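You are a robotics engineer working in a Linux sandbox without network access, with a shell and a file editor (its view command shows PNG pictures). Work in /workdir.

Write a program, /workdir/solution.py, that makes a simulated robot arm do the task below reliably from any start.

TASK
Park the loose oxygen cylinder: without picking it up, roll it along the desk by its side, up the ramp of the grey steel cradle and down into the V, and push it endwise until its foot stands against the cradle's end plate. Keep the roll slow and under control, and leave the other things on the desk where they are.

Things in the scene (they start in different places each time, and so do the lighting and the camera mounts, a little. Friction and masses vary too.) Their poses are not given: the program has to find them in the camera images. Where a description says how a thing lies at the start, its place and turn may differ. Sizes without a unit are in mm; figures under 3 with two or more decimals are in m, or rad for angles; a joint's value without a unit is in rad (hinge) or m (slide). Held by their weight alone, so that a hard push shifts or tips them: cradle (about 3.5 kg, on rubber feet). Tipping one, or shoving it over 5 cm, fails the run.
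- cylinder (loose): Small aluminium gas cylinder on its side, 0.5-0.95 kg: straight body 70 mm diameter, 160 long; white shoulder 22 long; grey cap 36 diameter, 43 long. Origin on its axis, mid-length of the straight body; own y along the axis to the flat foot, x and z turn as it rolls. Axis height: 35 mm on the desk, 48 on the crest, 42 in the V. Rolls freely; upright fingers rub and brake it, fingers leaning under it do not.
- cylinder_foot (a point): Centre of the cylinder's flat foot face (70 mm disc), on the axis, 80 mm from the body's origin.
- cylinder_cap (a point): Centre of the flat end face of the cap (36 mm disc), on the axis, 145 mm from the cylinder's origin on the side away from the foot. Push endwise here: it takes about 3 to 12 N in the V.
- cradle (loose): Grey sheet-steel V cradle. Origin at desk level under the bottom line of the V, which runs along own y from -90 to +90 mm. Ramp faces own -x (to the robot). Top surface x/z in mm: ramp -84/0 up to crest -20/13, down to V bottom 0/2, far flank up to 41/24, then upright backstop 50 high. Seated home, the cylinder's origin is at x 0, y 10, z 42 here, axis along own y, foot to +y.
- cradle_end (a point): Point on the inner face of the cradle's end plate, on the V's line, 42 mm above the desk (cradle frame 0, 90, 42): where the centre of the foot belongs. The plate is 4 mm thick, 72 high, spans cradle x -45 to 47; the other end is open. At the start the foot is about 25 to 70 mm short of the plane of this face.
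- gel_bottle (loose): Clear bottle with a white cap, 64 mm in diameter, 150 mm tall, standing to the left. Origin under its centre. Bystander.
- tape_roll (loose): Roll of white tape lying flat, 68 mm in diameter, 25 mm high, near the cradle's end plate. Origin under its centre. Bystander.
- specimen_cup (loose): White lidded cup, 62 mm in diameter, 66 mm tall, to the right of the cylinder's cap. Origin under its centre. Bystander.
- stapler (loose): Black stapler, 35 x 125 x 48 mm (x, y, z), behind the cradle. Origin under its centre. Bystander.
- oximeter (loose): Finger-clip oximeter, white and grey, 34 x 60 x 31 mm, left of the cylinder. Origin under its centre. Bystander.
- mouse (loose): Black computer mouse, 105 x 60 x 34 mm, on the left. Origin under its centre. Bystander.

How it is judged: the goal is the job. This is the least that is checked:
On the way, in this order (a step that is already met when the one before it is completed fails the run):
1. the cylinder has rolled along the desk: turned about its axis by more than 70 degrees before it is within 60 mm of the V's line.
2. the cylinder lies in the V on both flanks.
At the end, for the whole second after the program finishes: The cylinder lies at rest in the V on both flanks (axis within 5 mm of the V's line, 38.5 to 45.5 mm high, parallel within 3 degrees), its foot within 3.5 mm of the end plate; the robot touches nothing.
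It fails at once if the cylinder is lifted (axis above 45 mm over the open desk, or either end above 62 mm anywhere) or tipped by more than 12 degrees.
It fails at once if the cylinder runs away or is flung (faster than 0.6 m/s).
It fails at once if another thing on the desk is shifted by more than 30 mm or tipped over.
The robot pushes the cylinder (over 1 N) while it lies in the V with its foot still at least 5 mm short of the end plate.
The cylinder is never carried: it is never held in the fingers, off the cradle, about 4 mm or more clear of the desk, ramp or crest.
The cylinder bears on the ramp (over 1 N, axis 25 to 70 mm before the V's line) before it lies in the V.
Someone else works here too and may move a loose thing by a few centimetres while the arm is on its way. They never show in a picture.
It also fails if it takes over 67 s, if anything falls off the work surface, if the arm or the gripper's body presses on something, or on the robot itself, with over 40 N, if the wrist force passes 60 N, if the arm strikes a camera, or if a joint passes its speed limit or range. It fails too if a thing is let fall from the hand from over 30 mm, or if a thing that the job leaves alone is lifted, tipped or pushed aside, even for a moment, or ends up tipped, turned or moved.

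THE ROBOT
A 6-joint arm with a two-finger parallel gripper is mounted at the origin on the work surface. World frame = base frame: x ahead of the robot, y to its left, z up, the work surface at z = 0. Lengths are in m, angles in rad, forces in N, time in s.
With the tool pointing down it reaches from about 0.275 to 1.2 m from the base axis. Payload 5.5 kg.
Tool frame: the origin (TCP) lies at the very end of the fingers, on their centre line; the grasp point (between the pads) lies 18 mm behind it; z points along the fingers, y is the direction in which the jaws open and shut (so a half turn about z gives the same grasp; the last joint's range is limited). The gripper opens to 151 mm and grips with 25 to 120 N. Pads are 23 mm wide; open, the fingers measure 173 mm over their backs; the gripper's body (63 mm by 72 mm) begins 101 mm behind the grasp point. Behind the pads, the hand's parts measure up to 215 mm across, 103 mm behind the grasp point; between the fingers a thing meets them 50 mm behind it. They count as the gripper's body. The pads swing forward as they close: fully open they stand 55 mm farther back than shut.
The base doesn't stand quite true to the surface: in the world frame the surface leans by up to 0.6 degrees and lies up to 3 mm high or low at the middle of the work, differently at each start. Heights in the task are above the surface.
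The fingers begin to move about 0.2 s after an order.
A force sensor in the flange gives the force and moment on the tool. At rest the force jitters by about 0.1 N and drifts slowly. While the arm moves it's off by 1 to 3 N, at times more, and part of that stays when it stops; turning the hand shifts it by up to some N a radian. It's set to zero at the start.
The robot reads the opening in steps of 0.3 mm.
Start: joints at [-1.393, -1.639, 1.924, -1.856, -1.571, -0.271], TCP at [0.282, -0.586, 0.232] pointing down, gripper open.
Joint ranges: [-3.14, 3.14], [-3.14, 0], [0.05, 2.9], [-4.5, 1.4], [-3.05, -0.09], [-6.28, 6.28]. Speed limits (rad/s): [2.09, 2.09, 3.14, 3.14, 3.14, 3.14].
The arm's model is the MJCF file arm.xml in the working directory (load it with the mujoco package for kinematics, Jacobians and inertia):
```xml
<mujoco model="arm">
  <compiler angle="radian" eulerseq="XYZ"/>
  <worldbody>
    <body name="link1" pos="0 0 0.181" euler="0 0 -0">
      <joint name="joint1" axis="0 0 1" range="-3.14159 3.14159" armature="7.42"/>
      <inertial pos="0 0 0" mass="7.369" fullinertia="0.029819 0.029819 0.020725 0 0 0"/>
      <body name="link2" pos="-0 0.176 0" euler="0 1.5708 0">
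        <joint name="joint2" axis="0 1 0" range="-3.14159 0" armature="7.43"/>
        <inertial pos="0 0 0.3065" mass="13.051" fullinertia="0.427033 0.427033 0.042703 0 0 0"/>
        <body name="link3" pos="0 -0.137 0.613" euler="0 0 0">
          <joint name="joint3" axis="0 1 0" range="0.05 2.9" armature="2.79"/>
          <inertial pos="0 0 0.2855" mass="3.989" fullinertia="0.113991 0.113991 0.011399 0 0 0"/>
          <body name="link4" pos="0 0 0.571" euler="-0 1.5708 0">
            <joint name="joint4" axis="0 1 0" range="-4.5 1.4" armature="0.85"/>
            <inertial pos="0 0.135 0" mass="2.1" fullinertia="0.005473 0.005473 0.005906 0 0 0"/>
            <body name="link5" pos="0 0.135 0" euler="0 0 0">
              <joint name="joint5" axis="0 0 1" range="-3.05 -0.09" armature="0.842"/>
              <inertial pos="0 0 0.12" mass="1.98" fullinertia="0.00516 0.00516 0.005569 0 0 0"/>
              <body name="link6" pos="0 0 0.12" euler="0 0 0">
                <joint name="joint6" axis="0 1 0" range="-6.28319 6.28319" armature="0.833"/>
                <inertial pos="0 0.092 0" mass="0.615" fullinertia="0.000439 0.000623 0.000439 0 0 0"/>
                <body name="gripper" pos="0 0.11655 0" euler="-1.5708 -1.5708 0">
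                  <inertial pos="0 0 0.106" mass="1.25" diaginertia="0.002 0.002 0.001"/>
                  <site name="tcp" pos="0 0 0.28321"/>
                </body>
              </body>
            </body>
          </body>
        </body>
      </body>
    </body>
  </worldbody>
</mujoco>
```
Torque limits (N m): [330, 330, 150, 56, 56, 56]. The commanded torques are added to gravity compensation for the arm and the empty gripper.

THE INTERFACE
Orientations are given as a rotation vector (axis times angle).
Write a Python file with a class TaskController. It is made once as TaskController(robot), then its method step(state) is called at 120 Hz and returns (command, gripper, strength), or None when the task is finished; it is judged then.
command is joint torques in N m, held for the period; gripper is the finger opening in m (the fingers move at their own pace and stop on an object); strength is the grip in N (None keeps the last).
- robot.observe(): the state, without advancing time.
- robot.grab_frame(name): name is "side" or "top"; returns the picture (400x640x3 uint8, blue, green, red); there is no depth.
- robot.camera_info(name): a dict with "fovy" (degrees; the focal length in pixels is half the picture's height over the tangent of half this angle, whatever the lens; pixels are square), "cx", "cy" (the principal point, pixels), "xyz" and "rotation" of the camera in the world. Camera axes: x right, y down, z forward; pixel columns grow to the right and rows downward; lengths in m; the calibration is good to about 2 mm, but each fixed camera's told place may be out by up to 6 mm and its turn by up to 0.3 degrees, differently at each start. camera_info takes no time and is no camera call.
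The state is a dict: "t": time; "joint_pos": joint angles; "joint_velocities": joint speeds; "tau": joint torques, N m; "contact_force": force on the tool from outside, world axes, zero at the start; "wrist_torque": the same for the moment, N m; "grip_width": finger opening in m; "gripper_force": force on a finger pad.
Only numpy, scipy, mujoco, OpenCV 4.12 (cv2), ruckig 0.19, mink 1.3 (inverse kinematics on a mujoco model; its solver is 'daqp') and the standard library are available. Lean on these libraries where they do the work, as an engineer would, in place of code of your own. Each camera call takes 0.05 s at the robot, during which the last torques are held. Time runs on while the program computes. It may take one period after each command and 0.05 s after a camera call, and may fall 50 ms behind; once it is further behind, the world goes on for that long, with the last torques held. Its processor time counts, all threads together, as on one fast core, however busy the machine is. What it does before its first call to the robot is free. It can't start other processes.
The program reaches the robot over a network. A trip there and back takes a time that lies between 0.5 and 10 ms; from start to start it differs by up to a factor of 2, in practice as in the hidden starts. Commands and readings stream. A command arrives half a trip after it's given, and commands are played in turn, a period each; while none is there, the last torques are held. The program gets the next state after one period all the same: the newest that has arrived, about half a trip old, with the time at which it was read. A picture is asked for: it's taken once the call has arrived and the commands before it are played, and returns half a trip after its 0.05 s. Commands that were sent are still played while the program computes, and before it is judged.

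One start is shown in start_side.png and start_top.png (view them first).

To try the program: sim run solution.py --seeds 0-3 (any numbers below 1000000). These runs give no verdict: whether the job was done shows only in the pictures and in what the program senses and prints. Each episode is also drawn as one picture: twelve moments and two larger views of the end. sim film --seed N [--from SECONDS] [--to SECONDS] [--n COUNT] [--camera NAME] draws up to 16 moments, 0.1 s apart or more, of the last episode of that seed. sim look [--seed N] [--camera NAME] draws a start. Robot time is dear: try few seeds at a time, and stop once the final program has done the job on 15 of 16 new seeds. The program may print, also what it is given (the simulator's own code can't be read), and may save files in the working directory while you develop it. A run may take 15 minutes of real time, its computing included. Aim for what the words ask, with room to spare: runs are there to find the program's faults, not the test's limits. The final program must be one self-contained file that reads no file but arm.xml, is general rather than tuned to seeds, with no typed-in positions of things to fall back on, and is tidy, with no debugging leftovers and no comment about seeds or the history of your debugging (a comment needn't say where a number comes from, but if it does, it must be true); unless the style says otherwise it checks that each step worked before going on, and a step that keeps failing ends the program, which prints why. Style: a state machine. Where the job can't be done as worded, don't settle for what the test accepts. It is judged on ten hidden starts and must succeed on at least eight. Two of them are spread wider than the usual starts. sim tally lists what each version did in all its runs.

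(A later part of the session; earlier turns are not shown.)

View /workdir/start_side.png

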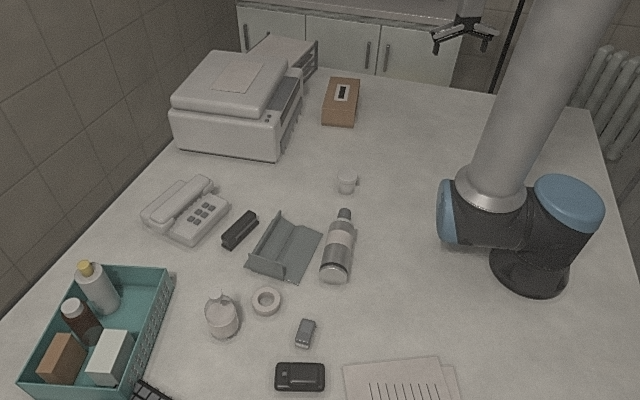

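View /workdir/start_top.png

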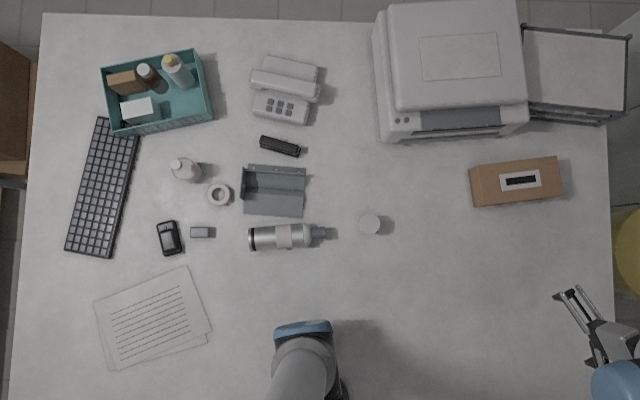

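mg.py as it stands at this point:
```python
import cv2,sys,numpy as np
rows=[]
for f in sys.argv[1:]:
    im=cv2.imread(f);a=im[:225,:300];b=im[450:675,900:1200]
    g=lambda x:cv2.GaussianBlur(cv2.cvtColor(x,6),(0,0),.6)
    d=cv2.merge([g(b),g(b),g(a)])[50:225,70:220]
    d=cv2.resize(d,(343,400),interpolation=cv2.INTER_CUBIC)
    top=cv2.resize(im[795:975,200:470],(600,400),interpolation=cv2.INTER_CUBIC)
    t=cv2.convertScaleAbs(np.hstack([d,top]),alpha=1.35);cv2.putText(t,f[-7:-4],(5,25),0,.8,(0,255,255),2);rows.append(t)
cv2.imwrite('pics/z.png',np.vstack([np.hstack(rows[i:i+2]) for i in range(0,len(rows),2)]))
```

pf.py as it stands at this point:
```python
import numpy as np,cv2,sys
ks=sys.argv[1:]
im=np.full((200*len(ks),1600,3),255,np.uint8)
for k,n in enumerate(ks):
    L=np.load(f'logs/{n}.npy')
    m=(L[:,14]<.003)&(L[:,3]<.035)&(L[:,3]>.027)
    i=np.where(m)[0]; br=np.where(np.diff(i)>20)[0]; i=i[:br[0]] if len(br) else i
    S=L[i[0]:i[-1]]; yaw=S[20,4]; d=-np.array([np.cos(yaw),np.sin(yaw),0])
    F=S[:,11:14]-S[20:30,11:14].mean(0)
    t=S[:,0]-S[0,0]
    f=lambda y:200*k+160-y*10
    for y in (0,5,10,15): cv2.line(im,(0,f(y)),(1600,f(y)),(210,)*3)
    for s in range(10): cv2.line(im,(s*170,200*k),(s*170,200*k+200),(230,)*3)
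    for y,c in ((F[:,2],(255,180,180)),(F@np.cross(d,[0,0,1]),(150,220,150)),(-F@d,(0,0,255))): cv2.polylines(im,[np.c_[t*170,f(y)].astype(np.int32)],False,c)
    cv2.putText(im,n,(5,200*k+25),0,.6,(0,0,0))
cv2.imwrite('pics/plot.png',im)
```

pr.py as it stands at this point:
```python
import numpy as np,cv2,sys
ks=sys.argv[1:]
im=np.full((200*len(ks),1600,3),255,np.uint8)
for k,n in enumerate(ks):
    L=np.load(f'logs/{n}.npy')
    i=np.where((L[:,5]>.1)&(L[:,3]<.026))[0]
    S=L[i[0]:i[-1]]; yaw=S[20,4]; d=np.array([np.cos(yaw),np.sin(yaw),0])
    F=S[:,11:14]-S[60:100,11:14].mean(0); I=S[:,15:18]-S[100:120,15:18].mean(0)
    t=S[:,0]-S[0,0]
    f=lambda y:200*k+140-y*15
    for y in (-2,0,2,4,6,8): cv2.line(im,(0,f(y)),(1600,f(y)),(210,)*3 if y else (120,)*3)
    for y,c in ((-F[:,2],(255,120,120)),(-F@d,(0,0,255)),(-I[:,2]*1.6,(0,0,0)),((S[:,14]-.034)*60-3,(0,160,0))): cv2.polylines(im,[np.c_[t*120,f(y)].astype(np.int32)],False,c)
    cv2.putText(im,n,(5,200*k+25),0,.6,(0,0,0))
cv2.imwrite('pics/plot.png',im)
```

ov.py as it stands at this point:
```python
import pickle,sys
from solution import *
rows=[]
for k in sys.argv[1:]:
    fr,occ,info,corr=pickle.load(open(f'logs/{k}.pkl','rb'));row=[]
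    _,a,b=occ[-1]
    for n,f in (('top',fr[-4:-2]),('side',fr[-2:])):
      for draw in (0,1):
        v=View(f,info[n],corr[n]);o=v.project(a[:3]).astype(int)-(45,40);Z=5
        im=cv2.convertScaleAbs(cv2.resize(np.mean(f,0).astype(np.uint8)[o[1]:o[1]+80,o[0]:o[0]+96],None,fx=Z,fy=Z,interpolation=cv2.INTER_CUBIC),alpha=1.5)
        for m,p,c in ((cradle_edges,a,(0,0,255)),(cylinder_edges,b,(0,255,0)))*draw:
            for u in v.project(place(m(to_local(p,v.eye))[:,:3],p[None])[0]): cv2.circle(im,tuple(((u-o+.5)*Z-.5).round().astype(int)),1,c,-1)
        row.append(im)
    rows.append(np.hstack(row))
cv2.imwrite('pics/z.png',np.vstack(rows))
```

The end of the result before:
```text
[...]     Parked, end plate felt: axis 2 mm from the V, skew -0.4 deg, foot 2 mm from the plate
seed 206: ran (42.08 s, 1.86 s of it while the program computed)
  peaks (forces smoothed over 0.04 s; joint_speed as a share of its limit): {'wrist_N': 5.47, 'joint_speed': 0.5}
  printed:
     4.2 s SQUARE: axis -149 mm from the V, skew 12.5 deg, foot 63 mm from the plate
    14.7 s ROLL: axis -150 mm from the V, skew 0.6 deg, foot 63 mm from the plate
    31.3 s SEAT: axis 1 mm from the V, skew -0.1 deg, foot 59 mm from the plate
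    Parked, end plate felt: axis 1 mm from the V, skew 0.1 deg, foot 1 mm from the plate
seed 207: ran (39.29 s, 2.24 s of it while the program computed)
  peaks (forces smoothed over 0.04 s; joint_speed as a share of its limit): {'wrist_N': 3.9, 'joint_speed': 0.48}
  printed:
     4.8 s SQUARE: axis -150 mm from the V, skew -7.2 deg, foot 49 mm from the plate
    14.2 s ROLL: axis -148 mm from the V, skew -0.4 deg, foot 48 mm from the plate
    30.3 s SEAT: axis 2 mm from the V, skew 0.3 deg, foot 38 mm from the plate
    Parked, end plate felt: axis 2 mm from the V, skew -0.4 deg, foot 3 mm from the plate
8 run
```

```bash
cd /workdir; python mg.py pics/film_*_20[0-7].png; cp pics/z.png pics/z1.png; sim run solution.py --seeds 208-215 | grep -v drawn; python mg.py pics/film_*_20[89].png pics/film_*_21[0-5].png; sim tally | tail -25
```

View /workdir/pics/z1.png

View /workdir/pics/z.png

```text
seed 208: ran (39.69 s, 1.89 s of it while the program computed)
  peaks (forces smoothed over 0.04 s; joint_speed as a share of its limit): {'wrist_N': 6.1, 'joint_speed': 0.49}
  printed:
     4.5 s SQUARE: axis -147 mm from the V, skew 15.9 deg, foot 38 mm from the plate
    14.9 s ROLL: axis -144 mm from the V, skew 0.1 deg, foot 36 mm from the plate
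    30.5 s SEAT: axis 1 mm from the V, skew 0.9 deg, foot 38 mm from the plate
    Parked, end plate felt: axis 0 mm from the V, skew 0.4 deg, foot 5 mm from the plate
seed 209: ran (40.53 s, 1.97 s of it while the program computed)
  peaks (forces smoothed over 0.04 s; joint_speed as a share of its limit): {'wrist_N': 6.72, 'joint_speed': 0.48}
  printed:
     4.6 s SQUARE: axis -169 mm from the V, skew 7.3 deg, foot 36 mm from the plate
    14.0 s ROLL: axis -166 mm from the V, skew 0.4 deg, foot 35 mm from the plate
    30.6 s SEAT: axis 1 mm from the V, skew -0.4 deg, foot 40 mm from the plate
    Parked, end plate felt: axis 1 mm from the V, skew 0.1 deg, foot 1 mm from the plate
seed 210: ran (31.91 s, 1.4 s of it while the program computed)
  peaks (forces smoothed over 0.04 s; joint_speed as a share of its limit): {'wrist_N': 5.05, 'joint_speed': 0.46}
  printed:
     4.7 s ROLL: axis -174 mm from the V, skew -1.3 deg, foot 45 mm from the plate
    21.7 s SEAT: axis 2 mm from the V, skew 0.6 deg, foot 46 mm from the plate
    Parked, end plate felt: axis 2 mm from the V, skew 0.2 deg, foot 3 mm from the plate
seed 211: ran (28.63 s, 1.3 s of it while the program computed)
  peaks (forces smoothed over 0.04 s; joint_speed as a share of its limit): {'wrist_N': 6.6, 'joint_speed': 0.37}
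  printed:
     4.4 s ROLL: axis -166 mm from the V, skew 2.5 deg, foot 27 mm from the plate
    20.8 s SEAT: axis 2 mm from the V, skew 0.4 deg, foot 21 mm from the plate
    Parked, end plate felt: axis 2 mm from the V, skew 0.6 deg, foot 2 mm from the plate
seed 212: ran (41.53 s, 1.96 s of it while the program computed)
  peaks (forces smoothed over 0.04 s; joint_speed as a share of its limit): {'wrist_N': 4.97, 'joint_speed': 0.5}
  printed:
     4.5 s SQUARE: axis -167 mm from the V, skew 4.5 deg, foot 55 mm from the plate
    14.6 s ROLL: axis -168 mm from the V, skew 0.7 deg, foot 58 mm from the plate
    30.9 s SEAT: axis 2 mm from the V, skew 1.0 deg, foot 58 mm from the plate
    Parked, end plate felt: axis 2 mm from the V, skew 0.1 deg, foot 0 mm from the plate
seed 213: ran (40.24 s, 2.17 s of it while the program computed)
  peaks (forces smoothed over 0.04 s; joint_speed as a share of its limit): {'wrist_N': 4.52, 'joint_speed': 0.46}
  printed:
     4.9 s SQUARE: axis -162 mm from the V, skew -13.9 deg, foot 36 mm from the plate
    14.6 s ROLL: axis -168 mm from the V, skew -0.3 deg, foot 32 mm from the plate
    31.3 s SEAT: axis 2 mm from the V, skew -0.3 deg, foot 33 mm from the plate
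    Parked, end plate felt: axis 1 mm from the V, skew 0.1 deg, foot 2 mm from the plate
seed 214: ran (39.6 s, 2.19 s of it while the program computed)
  peaks (forces smoothed over 0.04 s; joint_speed as a share of its limit): {'wrist_N': 7.83, 'joint_speed': 0.5}
  printed:
     4.5 s SQUARE: axis -163 mm from the V, skew -16.0 deg, foot 34 mm from the plate
    14.5 s ROLL: axis -161 mm from the V, skew -0.5 deg, foot 32 mm from the plate
    31.1 s SEAT: axis 1 mm from the V, skew 0.9 deg, foot 29 mm from the plate
    Parked, end plate felt: axis 1 mm from the V, skew 0.5 deg, foot 5 mm from the plate
seed 215: ran (31.42 s, 1.38 s of it while the program computed)
  peaks (forces smoothed over 0.04 s; joint_speed as a share of its limit): {'wrist_N': 4.6, 'joint_speed': 0.4}
  printed:
     4.3 s ROLL: axis -157 mm from the V, skew 2.6 deg, foot 61 mm from the plate
    20.6 s SEAT: axis 2 mm from the V, skew 0.0 deg, foot 61 mm from the plate
    Parked, end plate felt: axis 2 mm from the V, skew -0.3 deg, foot 1 mm from the plate
8 run
version 1, grab.py: 1 runs, on seeds 0; peak wrist force 0 N, highest fall 0 mm, largest shift of a thing to be left alone 0 mm
version 2, grab.py: 11 runs, on seeds 1-11; peak wrist force 0 N, highest fall 0 mm, largest shift of a thing to be left alone 0 mm
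version 3, t1.py: 1 runs, on seeds 0; peak wrist force 19 N, highest fall 0 mm, largest shift of a thing to be left alone 0 mm
version 4, dev.py: 8 runs, on seeds 3-5; peak wrist force 10 N, highest fall 1 mm, largest shift of a thing to be left alone 1 mm
version 5, dev2.py: 2 runs, on seeds 5-6; peak wrist force 6 N, highest fall 1 mm, largest shift of a thing to be left alone 0 mm
version 6, t2.py: 2 runs, on seeds 3-4; peak wrist force 33 N, highest fall 0 mm, largest shift of a thing to be left alone 0 mm
version 7, t3.py: 1 runs, on seeds 3; peak wrist force 23 N, highest fall 0 mm, largest shift of a thing to be left alone 0 mm
version 8, dev.py: 9 runs, on seeds 20-27; peak wrist force 61 N, highest fall 1 mm, largest shift of a thing to be left alone 0 mm
version 9, t4.py: 1 runs, on seeds 22; peak wrist force 61 N, highest fall 0 mm, largest shift of a thing to be left alone 0 mm
version 10, dev3.py: 2 runs, on seeds 20,27; peak wrist force 5 N, highest fall 0 mm, largest shift of a thing to be left alone 0 mm
version 11, solution.py: 8 runs, on seeds 100-107; peak wrist force 7 N, highest fall 1 mm, largest shift of a thing to be left alone 0 mm
version 12, solution.py as it stands: 16 runs, on seeds 200-215; peak wrist force 8 N, highest fall 1 mm, largest shift of a thing to be left alone 0 mm
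```

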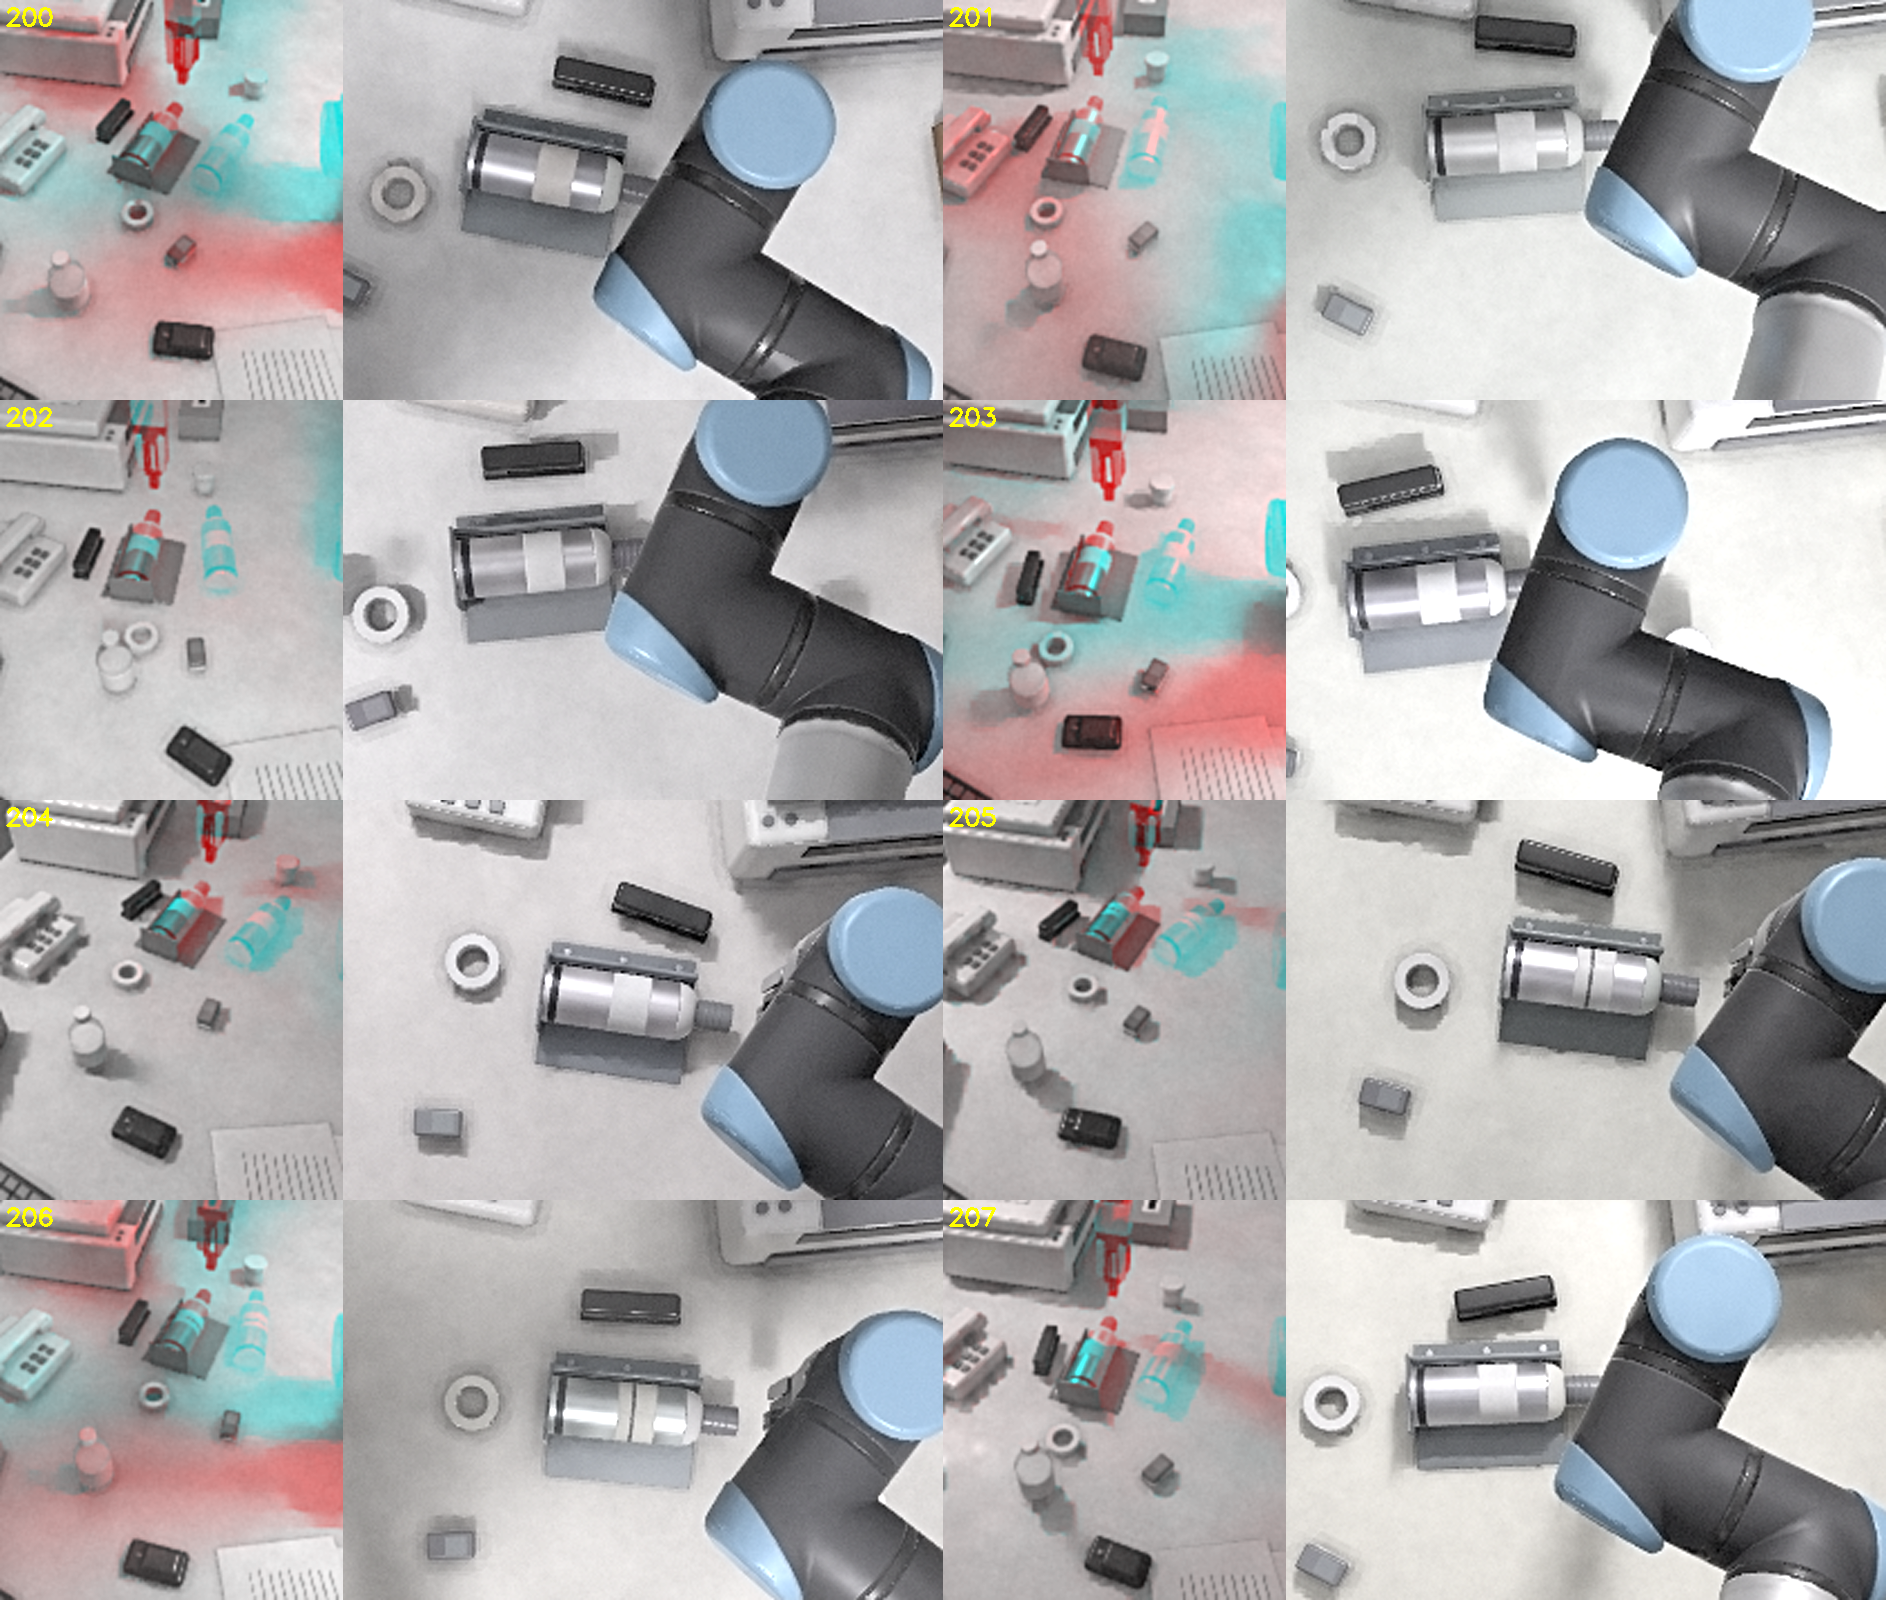

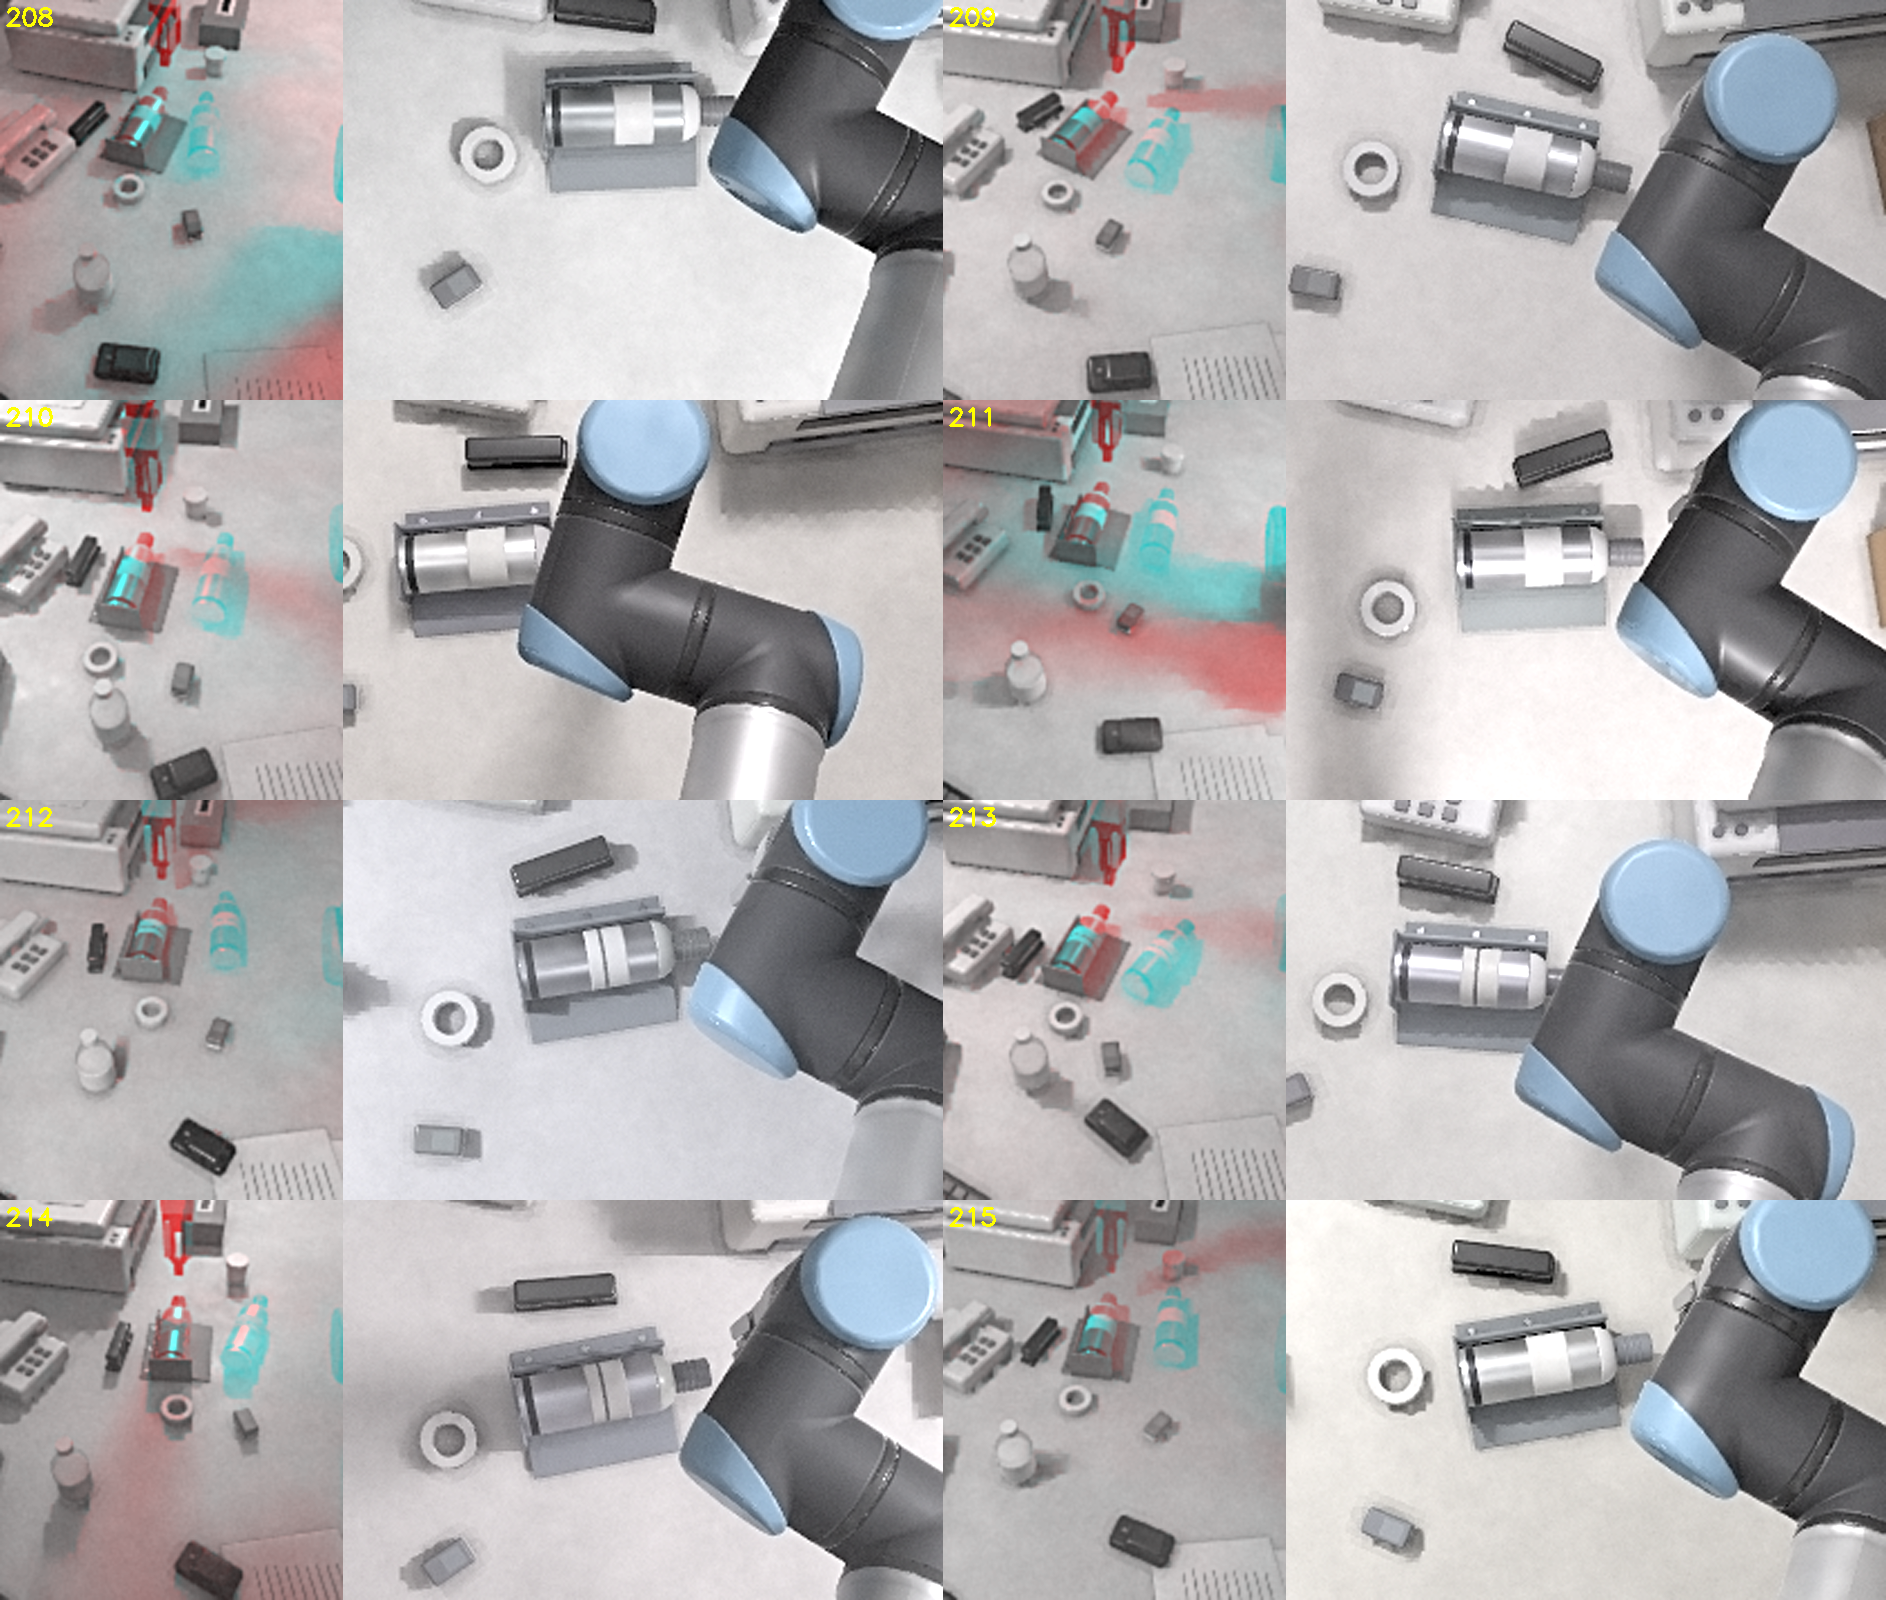

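```bash
cd /workdir; sim run dev.py --seeds 208-208 | grep -v drawn; sim run dev.py --seeds 214-214 | grep -v drawn; python pf.py 20 21; cp pics/plot.png pics/p1.png; python pr.py 20 21; python ov.py 20 21; python -c "
import cv2,numpy as np
cv2.imwrite('pics/z.png',np.vstack([cv2.resize(cv2.imread('pics/z.png'),(1600,667)),cv2.imread('pics/p1.png'),cv2.imread('pics/plot.png')]))"
```

View /workdir/pics/z.png

```text
seed 208: ran (39.31 s, 2.08 s of it while the program computed)
  peaks (forces smoothed over 0.04 s; joint_speed as a share of its limit): {'wrist_N': 6.88, 'joint_speed': 0.49}
  printed:
    0.2 look True cr [701.4 -38.    1. ] cy [553.5 -66.4  16.6] sc 0.61/1.00 0.56/1.00 x -148.3 gap 38.8 skew 15.6
    4.0 look True cr [701.  -37.4   1.1] cy [554.1 -65.4  17. ] sc 0.62/0.85 0.55/0.52 x -147.4 gap 38.2 skew 15.9
     4.7 s SQUARE: axis -147 mm from the V, skew 15.9 deg, foot 38 mm from the plate
    9.1   stroke v=0.045 stopped=False F med 1.2 max 2.8 left 0.0 lean 0..0
    11.3 look True cr [700.4 -37.    1.2] cy [556.1 -64.    1.4] sc 0.59/0.85 0.58/0.50 x -144.8 gap 33.9 skew 0.2
    14.4 look True cr [699.8 -36.6   1.4] cy [556.5 -65.4   1.3] sc 0.53/1.00 0.59/0.96 x -143.9 gap 35.4 skew -0.0
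    15.1 s ROLL: axis -144 mm from the V, skew -0.0 deg, foot 35 mm from the plate
    19.2   stroke v=0.03 stopped=False F med 1.0 max 3.3 left 0.0 lean 30..30
    26.2   stroke v=0.015 stopped=False F med 2.7 max 11.2 left 0.0 lean 30..30
    27.6 look True cr [699.4 -37.    0.7] cy [701.8 -56.    1.3] sc 0.64/0.50 0.57/0.93 x 2.2 gap 29.0 skew 0.7
    30.2 look True cr [700.4 -39.   -0.3] cy [701.4 -56.    1.3] sc 0.58/0.61 0.55/0.94 x 1.1 gap 27.0 skew 1.6
    30.8 s SEAT: axis 1 mm from the V, skew 1.6 deg, foot 27 mm from the plate
    37.4 look True cr [700.8 -35.6   0.7] cy [701.5 -30.4   1. ] sc 0.60/0.55 0.53/0.92 x 0.7 gap 4.8 skew 0.4
    Parked, end plate felt: axis 1 mm from the V, skew 0.4 deg, foot 5 mm from the plate
    log 20
1 run
seed 214: ran (39.44 s, 2.02 s of it while the program computed)
  peaks (forces smoothed over 0.04 s; joint_speed as a share of its limit): {'wrist_N': 6.98, 'joint_speed': 0.5}
  printed:
    0.2 look True cr [598.6 -24.   11.2] cy [442.8 -76.9  -4.7] sc 0.44/1.00 0.58/1.00 x -163.1 gap 34.8 skew -15.8
    4.0 look True cr [598.6 -24.4  11.2] cy [442.8 -76.5  -4.8] sc 0.44/0.97 0.62/0.63 x -162.9 gap 34.0 skew -16.0
     4.5 s SQUARE: axis -163 mm from the V, skew -16.0 deg, foot 34 mm from the plate
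    9.0   stroke v=0.045 stopped=False F med 2.7 max 5.5 left 0.0 lean 0..0
    11.2 look True cr [598.6 -24.   11.2] cy [444.4 -76.5  10.9] sc 0.44/0.96 0.66/0.61 x -161.4 gap 31.6 skew -0.2
    13.8 look True cr [598.6 -24.   11.2] cy [444.8 -76.9  10.8] sc 0.44/1.00 0.59/1.00 x -161.1 gap 32.1 skew -0.4
    14.4 s ROLL: axis -161 mm from the V, skew -0.4 deg, foot 32 mm from the plate
    19.0   stroke v=0.03 stopped=False F med 0.9 max 5.1 left 0.0 lean 24..27
    26.3   stroke v=0.015 stopped=False F med 1.8 max 9.0 left 0.0 lean 27..30
    27.7 look True cr [595.6 -25.   10.2] cy [601.3 -41.3  11.5] sc 0.54/0.49 0.51/1.00 x 2.7 gap 27.1 skew 1.3
    30.3 look True cr [595.6 -22.6  10.6] cy [601.3 -41.7  11.7] sc 0.57/0.61 0.54/1.00 x 2.1 gap 29.8 skew 1.0
    30.9 s SEAT: axis 2 mm from the V, skew 1.0 deg, foot 30 mm from the plate
    37.5 look True cr [595.2 -19.6  11. ] cy [595.4 -14.2  11.8] sc 0.59/0.54 0.50/0.97 x 1.2 gap 4.7 skew 0.8
    Parked, end plate felt: axis 1 mm from the V, skew 0.8 deg, foot 5 mm from the plate
    log 21
1 run
```

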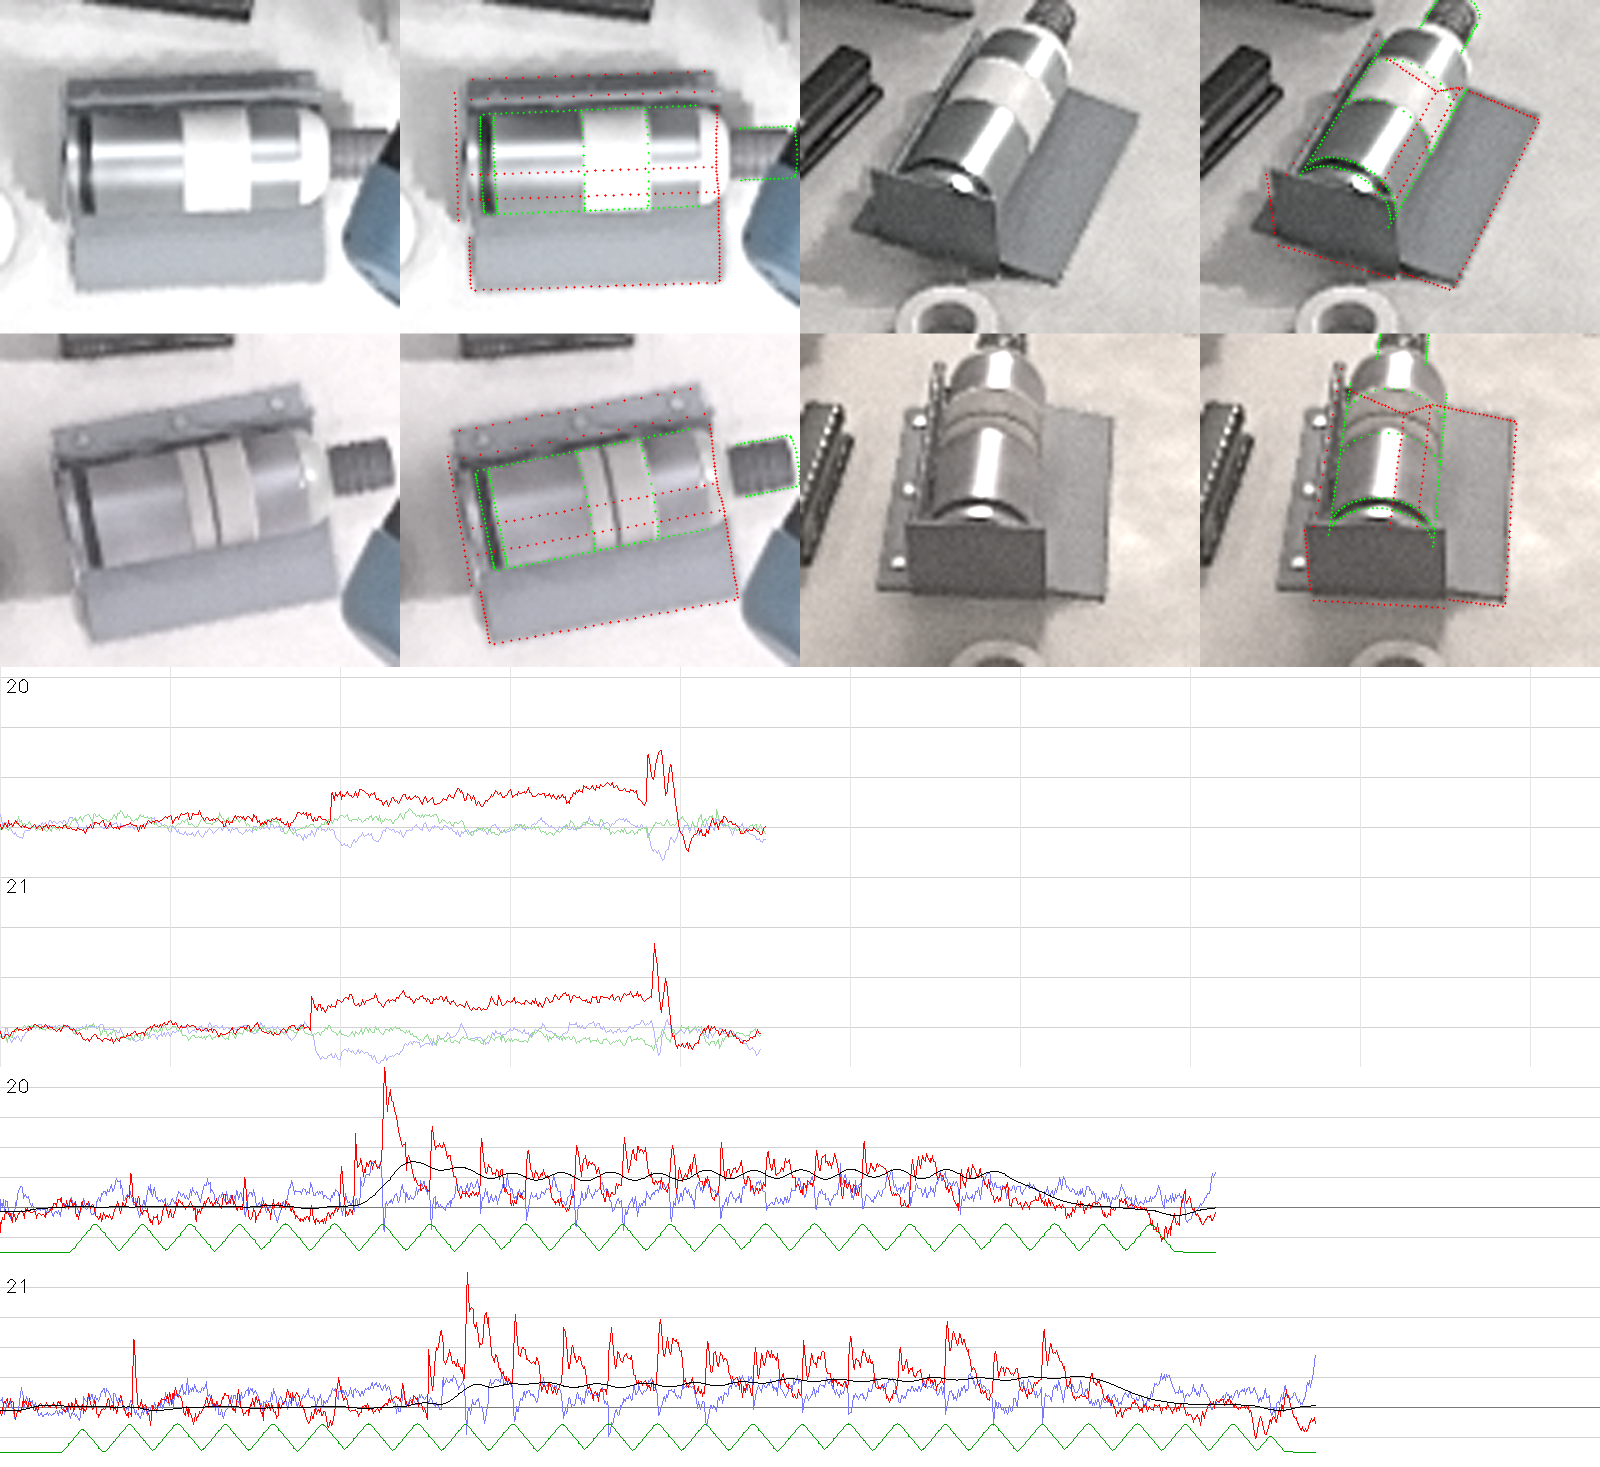

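```bash
cd /workdir; mkdir -p dev; for f in *.py; do [ $f != solution.py ] && mv $f dev/; done; mv data logs log.npy mid_*.pkl dev/; rm -rf __pycache__; ls; grep -n -i -E "seed|debug|workdir|open\(" solution.py; sim tally | grep "as it stands"
```

```text
arm.xml
dev
pics
solution.py
start_side.png
start_top.png
version 12, solution.py as it stands: 16 runs, on seeds 200-215; peak wrist force 8 N, highest fall 1 mm, largest shift of a thing to be left alone 0 mm
```

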